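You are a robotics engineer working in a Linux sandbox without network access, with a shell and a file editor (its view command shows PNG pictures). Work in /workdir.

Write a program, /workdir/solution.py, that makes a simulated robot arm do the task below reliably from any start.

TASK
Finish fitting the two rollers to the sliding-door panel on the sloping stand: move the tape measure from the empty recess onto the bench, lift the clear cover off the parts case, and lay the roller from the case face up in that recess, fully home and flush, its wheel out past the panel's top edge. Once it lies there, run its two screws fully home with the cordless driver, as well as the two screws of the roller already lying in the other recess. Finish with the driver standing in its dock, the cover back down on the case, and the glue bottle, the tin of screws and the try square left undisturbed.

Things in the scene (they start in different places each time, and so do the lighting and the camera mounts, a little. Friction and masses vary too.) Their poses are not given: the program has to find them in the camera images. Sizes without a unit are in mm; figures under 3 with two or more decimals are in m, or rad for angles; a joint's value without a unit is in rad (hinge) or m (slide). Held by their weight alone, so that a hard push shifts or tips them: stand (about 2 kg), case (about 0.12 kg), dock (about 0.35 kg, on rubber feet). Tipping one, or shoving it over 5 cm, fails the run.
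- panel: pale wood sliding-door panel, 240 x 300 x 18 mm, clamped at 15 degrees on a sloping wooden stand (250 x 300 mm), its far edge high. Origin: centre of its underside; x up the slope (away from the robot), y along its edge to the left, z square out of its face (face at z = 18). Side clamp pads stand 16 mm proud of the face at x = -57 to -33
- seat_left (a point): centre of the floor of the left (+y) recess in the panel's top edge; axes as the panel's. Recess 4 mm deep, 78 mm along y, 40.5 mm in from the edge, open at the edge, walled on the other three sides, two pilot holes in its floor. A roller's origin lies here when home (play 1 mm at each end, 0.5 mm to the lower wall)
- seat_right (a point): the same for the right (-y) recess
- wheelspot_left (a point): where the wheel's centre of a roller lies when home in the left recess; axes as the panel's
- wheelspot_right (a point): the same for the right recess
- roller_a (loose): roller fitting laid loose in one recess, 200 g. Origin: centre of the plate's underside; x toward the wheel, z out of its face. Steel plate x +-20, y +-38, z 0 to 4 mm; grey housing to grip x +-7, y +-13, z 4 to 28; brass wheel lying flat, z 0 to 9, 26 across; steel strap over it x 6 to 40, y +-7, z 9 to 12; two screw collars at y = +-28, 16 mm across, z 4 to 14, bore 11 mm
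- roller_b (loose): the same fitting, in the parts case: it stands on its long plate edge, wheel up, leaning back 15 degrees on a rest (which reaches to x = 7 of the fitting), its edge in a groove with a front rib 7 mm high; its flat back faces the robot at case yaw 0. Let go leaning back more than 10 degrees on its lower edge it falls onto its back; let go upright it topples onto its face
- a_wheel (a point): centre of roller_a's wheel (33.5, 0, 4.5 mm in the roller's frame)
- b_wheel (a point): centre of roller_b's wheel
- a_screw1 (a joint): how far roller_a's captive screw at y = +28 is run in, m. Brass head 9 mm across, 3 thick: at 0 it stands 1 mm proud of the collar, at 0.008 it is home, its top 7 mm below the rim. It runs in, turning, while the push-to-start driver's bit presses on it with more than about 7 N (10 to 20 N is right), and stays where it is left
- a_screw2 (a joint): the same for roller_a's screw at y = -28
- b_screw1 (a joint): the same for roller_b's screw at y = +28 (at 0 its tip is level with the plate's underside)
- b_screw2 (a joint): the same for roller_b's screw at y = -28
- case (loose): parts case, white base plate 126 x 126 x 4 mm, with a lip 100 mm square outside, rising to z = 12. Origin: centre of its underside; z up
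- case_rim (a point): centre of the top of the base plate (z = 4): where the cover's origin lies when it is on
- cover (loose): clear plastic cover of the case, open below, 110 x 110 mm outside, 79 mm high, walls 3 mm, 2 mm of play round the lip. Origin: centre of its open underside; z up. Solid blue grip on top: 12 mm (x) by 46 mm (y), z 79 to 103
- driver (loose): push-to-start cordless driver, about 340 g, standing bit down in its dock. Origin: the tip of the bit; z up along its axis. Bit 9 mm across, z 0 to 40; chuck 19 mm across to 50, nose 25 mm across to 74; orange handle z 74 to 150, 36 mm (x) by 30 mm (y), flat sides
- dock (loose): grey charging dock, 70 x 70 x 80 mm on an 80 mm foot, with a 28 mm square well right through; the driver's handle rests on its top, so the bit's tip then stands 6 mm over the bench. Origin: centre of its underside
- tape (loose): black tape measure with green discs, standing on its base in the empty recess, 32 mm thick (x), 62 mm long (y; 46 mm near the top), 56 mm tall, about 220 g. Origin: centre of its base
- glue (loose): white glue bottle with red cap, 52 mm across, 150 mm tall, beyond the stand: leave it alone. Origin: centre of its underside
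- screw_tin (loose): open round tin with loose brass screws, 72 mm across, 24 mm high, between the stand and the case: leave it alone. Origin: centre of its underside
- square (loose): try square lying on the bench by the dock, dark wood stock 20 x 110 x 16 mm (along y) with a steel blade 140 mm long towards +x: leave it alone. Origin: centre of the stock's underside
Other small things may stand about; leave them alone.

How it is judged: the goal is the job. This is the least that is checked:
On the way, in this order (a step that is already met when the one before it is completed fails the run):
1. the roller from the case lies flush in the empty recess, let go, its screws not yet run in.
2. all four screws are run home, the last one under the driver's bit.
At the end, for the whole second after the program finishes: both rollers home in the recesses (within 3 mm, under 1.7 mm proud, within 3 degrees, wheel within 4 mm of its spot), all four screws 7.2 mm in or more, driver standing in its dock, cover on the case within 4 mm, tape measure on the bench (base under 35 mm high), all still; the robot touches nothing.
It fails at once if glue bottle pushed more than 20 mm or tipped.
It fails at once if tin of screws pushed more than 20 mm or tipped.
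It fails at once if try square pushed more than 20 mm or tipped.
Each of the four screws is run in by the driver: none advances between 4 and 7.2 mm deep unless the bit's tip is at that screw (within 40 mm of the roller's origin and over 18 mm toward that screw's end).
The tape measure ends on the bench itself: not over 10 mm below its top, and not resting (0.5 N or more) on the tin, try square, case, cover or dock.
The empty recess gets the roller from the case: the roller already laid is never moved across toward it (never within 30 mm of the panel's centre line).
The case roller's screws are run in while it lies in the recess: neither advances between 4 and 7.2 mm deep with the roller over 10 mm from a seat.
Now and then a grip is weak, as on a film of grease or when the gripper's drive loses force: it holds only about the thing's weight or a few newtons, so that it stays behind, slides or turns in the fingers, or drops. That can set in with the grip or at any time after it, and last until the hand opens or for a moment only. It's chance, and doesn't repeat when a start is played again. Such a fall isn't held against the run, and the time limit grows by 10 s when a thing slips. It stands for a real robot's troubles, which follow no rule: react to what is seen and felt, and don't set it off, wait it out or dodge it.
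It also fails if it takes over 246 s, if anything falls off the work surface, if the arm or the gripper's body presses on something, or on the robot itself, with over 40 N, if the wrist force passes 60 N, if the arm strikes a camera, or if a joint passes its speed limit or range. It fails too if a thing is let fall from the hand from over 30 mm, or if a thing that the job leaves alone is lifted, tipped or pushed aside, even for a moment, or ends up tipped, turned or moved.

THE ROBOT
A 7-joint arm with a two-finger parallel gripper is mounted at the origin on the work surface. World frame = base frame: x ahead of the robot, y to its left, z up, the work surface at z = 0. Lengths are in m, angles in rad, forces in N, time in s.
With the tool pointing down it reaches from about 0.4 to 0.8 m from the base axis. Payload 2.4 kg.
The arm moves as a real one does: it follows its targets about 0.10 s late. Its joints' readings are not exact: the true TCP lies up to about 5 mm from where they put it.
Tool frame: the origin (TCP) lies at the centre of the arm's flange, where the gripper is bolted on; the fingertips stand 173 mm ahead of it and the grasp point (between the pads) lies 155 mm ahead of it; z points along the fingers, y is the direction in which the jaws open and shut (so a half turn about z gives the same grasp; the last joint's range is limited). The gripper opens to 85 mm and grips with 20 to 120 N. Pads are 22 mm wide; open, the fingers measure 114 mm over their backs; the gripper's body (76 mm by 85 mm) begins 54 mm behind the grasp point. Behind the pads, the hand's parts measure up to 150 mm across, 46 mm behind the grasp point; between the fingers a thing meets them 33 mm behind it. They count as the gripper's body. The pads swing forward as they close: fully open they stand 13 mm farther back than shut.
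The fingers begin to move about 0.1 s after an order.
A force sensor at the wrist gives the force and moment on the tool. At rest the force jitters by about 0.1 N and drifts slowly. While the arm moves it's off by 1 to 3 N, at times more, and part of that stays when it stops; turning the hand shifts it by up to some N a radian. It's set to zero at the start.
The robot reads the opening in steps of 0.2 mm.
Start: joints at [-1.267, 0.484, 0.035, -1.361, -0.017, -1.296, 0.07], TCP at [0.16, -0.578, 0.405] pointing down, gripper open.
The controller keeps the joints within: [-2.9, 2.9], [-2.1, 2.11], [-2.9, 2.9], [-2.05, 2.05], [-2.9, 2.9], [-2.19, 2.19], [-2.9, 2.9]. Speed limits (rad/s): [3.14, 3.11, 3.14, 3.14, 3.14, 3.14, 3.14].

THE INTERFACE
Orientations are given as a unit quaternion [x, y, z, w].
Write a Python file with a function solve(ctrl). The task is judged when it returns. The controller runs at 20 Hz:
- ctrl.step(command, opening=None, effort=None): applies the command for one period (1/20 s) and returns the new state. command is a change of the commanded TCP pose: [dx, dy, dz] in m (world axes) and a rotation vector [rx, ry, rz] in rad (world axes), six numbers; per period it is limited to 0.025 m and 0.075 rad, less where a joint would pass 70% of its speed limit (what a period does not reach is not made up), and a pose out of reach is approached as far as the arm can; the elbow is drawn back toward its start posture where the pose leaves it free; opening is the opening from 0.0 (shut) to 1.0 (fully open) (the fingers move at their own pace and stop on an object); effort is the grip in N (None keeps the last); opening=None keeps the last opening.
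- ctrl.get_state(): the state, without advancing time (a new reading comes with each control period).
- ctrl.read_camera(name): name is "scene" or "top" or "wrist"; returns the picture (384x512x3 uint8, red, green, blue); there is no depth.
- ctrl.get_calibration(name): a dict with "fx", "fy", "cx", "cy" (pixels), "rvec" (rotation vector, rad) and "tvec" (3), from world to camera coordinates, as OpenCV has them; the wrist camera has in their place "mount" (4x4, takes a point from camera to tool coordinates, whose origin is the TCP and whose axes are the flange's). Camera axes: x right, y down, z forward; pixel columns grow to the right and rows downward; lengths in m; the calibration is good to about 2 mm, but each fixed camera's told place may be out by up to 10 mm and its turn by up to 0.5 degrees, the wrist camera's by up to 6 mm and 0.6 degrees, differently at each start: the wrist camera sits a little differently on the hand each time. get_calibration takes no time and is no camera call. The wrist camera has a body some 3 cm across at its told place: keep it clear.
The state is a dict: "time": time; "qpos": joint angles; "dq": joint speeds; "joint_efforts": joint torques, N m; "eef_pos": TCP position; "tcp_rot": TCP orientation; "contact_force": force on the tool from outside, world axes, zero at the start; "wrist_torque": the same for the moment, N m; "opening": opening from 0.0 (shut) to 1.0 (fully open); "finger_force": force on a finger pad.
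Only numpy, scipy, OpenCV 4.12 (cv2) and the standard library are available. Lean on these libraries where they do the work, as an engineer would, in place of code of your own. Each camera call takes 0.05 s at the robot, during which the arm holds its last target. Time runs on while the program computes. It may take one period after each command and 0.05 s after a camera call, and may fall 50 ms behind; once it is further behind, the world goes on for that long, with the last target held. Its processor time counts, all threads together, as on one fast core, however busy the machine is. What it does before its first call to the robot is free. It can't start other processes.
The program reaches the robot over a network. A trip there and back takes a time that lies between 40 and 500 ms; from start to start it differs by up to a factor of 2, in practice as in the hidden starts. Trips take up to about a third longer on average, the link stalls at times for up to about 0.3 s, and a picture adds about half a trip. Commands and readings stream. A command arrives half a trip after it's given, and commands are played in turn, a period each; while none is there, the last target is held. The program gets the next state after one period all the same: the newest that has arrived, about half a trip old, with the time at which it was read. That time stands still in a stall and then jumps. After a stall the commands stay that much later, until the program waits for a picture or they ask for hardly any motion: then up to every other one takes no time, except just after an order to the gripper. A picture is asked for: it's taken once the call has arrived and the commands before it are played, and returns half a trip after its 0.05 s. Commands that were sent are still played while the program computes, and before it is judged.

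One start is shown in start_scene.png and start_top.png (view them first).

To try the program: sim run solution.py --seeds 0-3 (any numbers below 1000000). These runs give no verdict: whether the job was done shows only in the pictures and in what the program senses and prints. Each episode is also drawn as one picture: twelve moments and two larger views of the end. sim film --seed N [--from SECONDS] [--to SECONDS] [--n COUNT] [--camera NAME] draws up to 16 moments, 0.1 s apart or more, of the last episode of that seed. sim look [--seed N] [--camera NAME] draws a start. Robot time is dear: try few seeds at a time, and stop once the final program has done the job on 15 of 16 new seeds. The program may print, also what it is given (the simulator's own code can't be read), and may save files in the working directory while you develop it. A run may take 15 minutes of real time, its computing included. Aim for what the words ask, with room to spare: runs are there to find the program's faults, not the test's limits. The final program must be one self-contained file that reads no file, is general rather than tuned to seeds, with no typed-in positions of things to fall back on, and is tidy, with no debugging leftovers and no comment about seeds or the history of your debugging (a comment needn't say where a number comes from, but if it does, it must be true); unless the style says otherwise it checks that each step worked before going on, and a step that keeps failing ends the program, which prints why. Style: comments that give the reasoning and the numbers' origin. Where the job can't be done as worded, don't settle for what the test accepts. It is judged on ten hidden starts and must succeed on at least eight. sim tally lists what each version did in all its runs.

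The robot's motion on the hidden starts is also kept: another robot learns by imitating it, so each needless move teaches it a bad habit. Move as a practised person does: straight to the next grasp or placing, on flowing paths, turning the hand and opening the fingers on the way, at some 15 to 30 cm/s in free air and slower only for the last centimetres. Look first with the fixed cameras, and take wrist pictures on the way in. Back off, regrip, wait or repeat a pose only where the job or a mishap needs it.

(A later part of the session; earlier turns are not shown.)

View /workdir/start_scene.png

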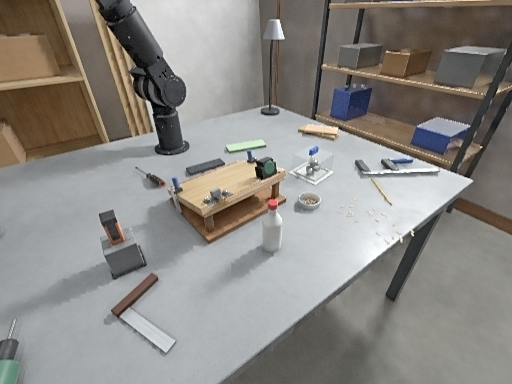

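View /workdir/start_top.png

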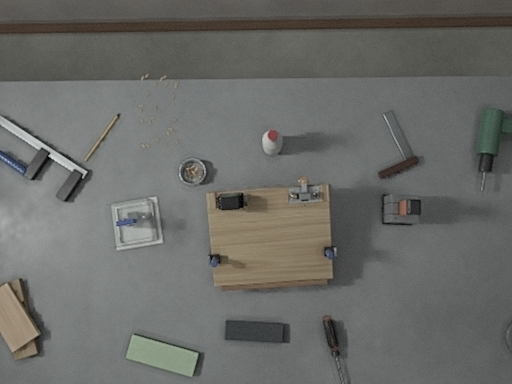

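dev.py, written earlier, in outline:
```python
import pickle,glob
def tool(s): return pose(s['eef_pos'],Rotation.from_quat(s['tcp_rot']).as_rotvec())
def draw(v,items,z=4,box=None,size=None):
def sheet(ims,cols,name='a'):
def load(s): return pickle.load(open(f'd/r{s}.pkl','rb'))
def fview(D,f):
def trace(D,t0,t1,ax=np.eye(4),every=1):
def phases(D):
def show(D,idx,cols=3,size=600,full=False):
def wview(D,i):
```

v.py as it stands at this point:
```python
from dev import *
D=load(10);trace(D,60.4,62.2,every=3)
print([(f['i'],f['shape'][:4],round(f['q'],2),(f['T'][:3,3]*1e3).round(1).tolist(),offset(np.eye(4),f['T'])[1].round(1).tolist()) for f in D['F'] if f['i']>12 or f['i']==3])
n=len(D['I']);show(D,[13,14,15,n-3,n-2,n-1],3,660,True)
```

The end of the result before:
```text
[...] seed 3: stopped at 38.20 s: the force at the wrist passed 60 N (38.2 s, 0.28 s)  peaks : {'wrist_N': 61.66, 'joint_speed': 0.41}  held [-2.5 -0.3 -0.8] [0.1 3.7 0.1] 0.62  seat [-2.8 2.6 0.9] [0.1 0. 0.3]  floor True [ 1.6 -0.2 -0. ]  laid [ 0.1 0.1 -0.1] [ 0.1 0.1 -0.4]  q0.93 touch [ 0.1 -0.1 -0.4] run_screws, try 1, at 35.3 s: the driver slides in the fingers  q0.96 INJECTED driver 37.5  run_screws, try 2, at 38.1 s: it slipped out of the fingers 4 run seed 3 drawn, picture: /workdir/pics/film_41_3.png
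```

```bash
cd /workdir; export OPENBLAS_NUM_THREADS=1; ls -lt d | head -6; cat > v.py <<'E'
from dev import *
def fl(D,a,b):
    for f in D['F']:
        if a<=f['i']<=b: print(f['i'],round(D['I'][f['i']][2]['time'],1),f['shape'],round(f['q'],2),(f['T'][:3,3]*1e3).round(1),Rotation.from_matrix(f['T'][:3,:3]).as_euler('ZYX',degrees=True).round(1))
def im(D,i,size=500):
    fs=[f for f in D['F'] if f['i']==i and f['shape']];return draw(fview(D,fs[0]),[(globals()[f['shape']],f['T']) for f in fs],size=size,box=(0,0,512,384))
ims=[]
D=load(1);fl(D,2,7);ims+=[im(D,i) for i in (3,4,5,6)]
D=load(2);fl(D,6,18);ims+=[im(D,i) for i in (7,8,9,10,11,12,14,15)]
D=load(0);fl(D,6,10);ims+=[im(D,i) for i in (7,8,9,10)]
sheet(ims,4)
D=load(3);trace(D,34.2,36.2,D['F'][-2]['T'],3);trace(D,37.3,38.3,every=2)
E
python3 v.py; sed -n 2,6p v.py >> dev.py
```

View /workdir/pics/a.png

```text
total 190132
-rw-r--r-- 1 agent agent 13450682 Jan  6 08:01 r0.pkl
-rw-r--r-- 1 agent agent 11455643 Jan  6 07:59 r2.pkl
-rw-r--r-- 1 agent agent 10953110 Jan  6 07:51 r11.pkl
-rw-r--r-- 1 agent agent 13440550 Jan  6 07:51 r10.pkl
-rw-r--r-- 1 agent agent  9701938 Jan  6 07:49 r8.pkl
2 4.0 TAPE 0.62 [613.5 -65.7 113.4] [  7.1 -15.2  -0.2]
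2 4.0 PANEL 0.55 [518.    4.6  73.1] [  6.8 -15.   -0. ]
3 10.9 CASE 0.97 [555.3 324.3   4.5] [-4.9 -0.  -0. ]
3 10.9 COVER_GRIP 0.74 [553.9 324.    8.5] [-4.1 -0.  -0. ]
4 18.2 CASE 1.0 [557.6 326.1   2.6] [-5.  -0.1 -0. ]
4 18.2 ROLLER 0.57 [557.8 326.1  25.8] [174.4 -74.7  -0.4]
5 23.5 ROLLER 0.68 [616.2 -74.4 135.1] [  7.  -14.5   0.6]
5 23.5 None 0.88 [617.6 -83.  114.5] [  6.6 -15.1  -0. ]
6 26.6 ROLLER 0.57 [619.  -82.3 115.1] [  7.1 -15.9  -0.3]
7 28.6 DOCK_WITH_DRIVER 0.64 [ 559.7 -334.8    2.1] [16.9 -0.2 -0.1]
7 28.6 WHOLE_DRIVER 0.61 [ 559.7 -335.     8.1] [18.1 -0.2 -0.1]
6 24.5 CASE 1.0 [534.9 332.4   2.6] [-1.7 -0.  -0.1]
6 24.5 ROLLER 0.57 [535.8 332.3  25.8] [176.8 -75.    0.7]
7 29.6 ROLLER 0.0 [535.8 332.3  25.8] [176.8 -75.    0.7]
8 34.3 ROLLER 0.71 [551.8 159.6   2.9] [79.1  0.9  0.5]
9 38.9 ROLLER 0.61 [ 585.9 -147.3  136.7] [ -5.2 -12.   -0.2]
9 38.9 None 0.8 [ 586.2 -144.3  113.4] [ -5.2 -15.2  -0.1]
10 41.9 ROLLER 0.65 [ 585.8 -144.7  111.5] [ -5.1 -14.9  -0.3]
11 43.4 ROLLER 0.63 [ 586.6 -144.5  114.2] [ -5.4 -15.1  -0. ]
12 44.7 ROLLER 0.65 [ 589.3 -144.4  118.5] [ -5.1 -14.9   0.1]
13 47.6 ROLLER 0.63 [ 588.7 -144.6  119.1] [ -4.6 -14.9   0.1]
14 48.5 ROLLER 0.66 [ 589.6 -144.8  119.3] [ -5.  -15.   -0.2]
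15 51.4 ROLLER 0.55 [ 581.7 -143.6  131.5] [ -5.1 -15.9   0.2]
15 51.4 ROLLER 0.61 [ 579.3 -144.4  127.5] [ -4.9 -14.4  -0. ]
15 51.4 None 0.87 [ 588.1 -144.5  114. ] [ -5.4 -15.1  -0.1]
16 62.0 ROLLER 0.59 [ 583.8 -144.5  136.2] [ -5.4 -13.   -0.1]
16 62.0 None 0.81 [ 588.2 -144.7  113.8] [ -5.3 -15.1  -0.2]
17 69.6 ROLLER 0.61 [ 586.8 -143.8  116. ] [ -5.  -14.9  -0.4]
6 22.9 CASE 1.0 [525.1 358.8   2.6] [ 7.1 -0.1 -0. ]
6 22.9 ROLLER 0.56 [526.5 358.9  25.5] [-173.   -75.3    0.1]
7 26.4 ROLLER 0.53 [524.4 358.   25.4] [-171.7  -75.3    0.1]
8 29.9 ROLLER 0.61 [525.9 360.1  23.4] [-172.5  -72.    -0.5]
9 34.3 ROLLER 0.56 [526.  360.7  23.4] [-173.6  -71.9   -0.5]
10 35.9 ROLLER 0.56 [525.8 360.4  21.9] [-173.   -71.3   -0.1]
34.27 move<touch_s cmd [-0.1  0.1  0.8] pos [0. 0. 0.] F [-1.7  1.   1.5] g 29.2 70
34.42 settle<touch cmd [-0.1  0.1  0.8] pos [-0.11  0.03 -0.  ] F [-0.3  0.4 -0.3] g 29.2 70
34.56 settle<touch cmd [-0.1  0.1  0.8] pos [-0.34  0.07 -0.03] F [-0.3  0.2 -1.9] g 29.2 70
34.72 settle<touch cmd [-0.1  0.1  0.8] pos [-0.39  0.17  0.08] F [-0.3  0.2 -3.6] g 29.2 70
34.87 settle<touch cmd [-0.1  0.1  0.8] pos [-0.23  0.09  0.44] F [-0.3  0.1 -3.4] g 29.2 70
35.02 settle<touch cmd [-0.1  0.1  0.8] pos [-0.17  0.06  0.63] F [-0.3  0.2 -3.5] g 29.2 70
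35.17 settle<touch cmd [-0.1  0.1  0.8] pos [-0.15  0.04  0.76] F [-0.4  0.  -3.6] g 29.2 70
35.31 advance<pres cmd [ 0.1  0.  -0. ] pos [-0.19  0.07  0.81] F [-0.6  0.1 -3.4] g 29.2 70
35.47 advance<pres cmd [ 0.4 -0.  -0.9] pos [-0.1   0.12  0.64] F [-0.3  0.2 -3.4] g 29.2 70
35.62 advance<pres cmd [ 0.6 -0.  -1.8] pos [ 0.33 -0.04 -0.02] F [-2.7  1.3  2.9] g 29.2 70
35.77 advance<pres cmd [ 0.8 -0.1 -2.5] pos [ 0.65 -0.1  -0.64] F [-3.6  1.6  3.2] g 29.2 70
35.92 advance<pres cmd [ 0.9 -0.1 -3.1] pos [ 0.99 -0.23 -1.67] F [-3.4  1.7  3.5] g 29.2 70
36.07 advance<pres cmd [ 1.2 -0.1 -4.1] pos [ 1.13 -0.24 -2.69] F [-2.9  1.3  3.7] g 29.2 70
37.32 move<run_scr cmd [-2.5  0.1 10.1] pos [0. 0. 0.] F [ 1.1  0.3 -2.8] g 29.2 70
37.42 move<run_scr cmd [-6.   1.8 20.7] pos [-1.94  0.24  4.11] F [ 3.2 -2.1 -4.3] g 29.2 69
37.51 move<run_scr cmd [-10.6   9.4  26.6] pos [-5.13  1.35 13.99] F [ 0.1 -0.2 -2.8] g 29.2 70
37.62 move<run_scr cmd [-15.9  23.   26.4] pos [-8.92  6.69 25.31] F [ 0.3 -1.4 -2.4] g 29.2 70
37.72 move<run_scr cmd [-21.3  37.6  24.8] pos [-14.26  18.8   27.77] F [-0.6 -1.  -2. ] g 29.2 70
37.82 move<run_scr cmd [-25.   47.9  23.6] pos [-20.43  33.9   25.34] F [-0.3  0.4 -3.2] g 29.2 70
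37.91 move<run_scr cmd [-26.9  53.   23.1] pos [-24.53  45.    23.96] F [ 0.2  1.1 -3.8] g 29.2 70
38.02 move<run_scr cmd [-27.4  54.4  22.9] pos [-26.78  52.46  23.44] F [ 0.   0.2 -3.1] g 29.2 70
38.12 settle<look cmd [-27.4  54.4  22.9] pos [-27.15  54.91  23.13] F [-0.4  0.4 -3.9] g 29.2 70
38.22 settle<look cmd [-27.4  54.4  22.9] pos [-27.15  55.07  23.09] F [-0.2 -0.2 -3.5] g 29.2 70
```

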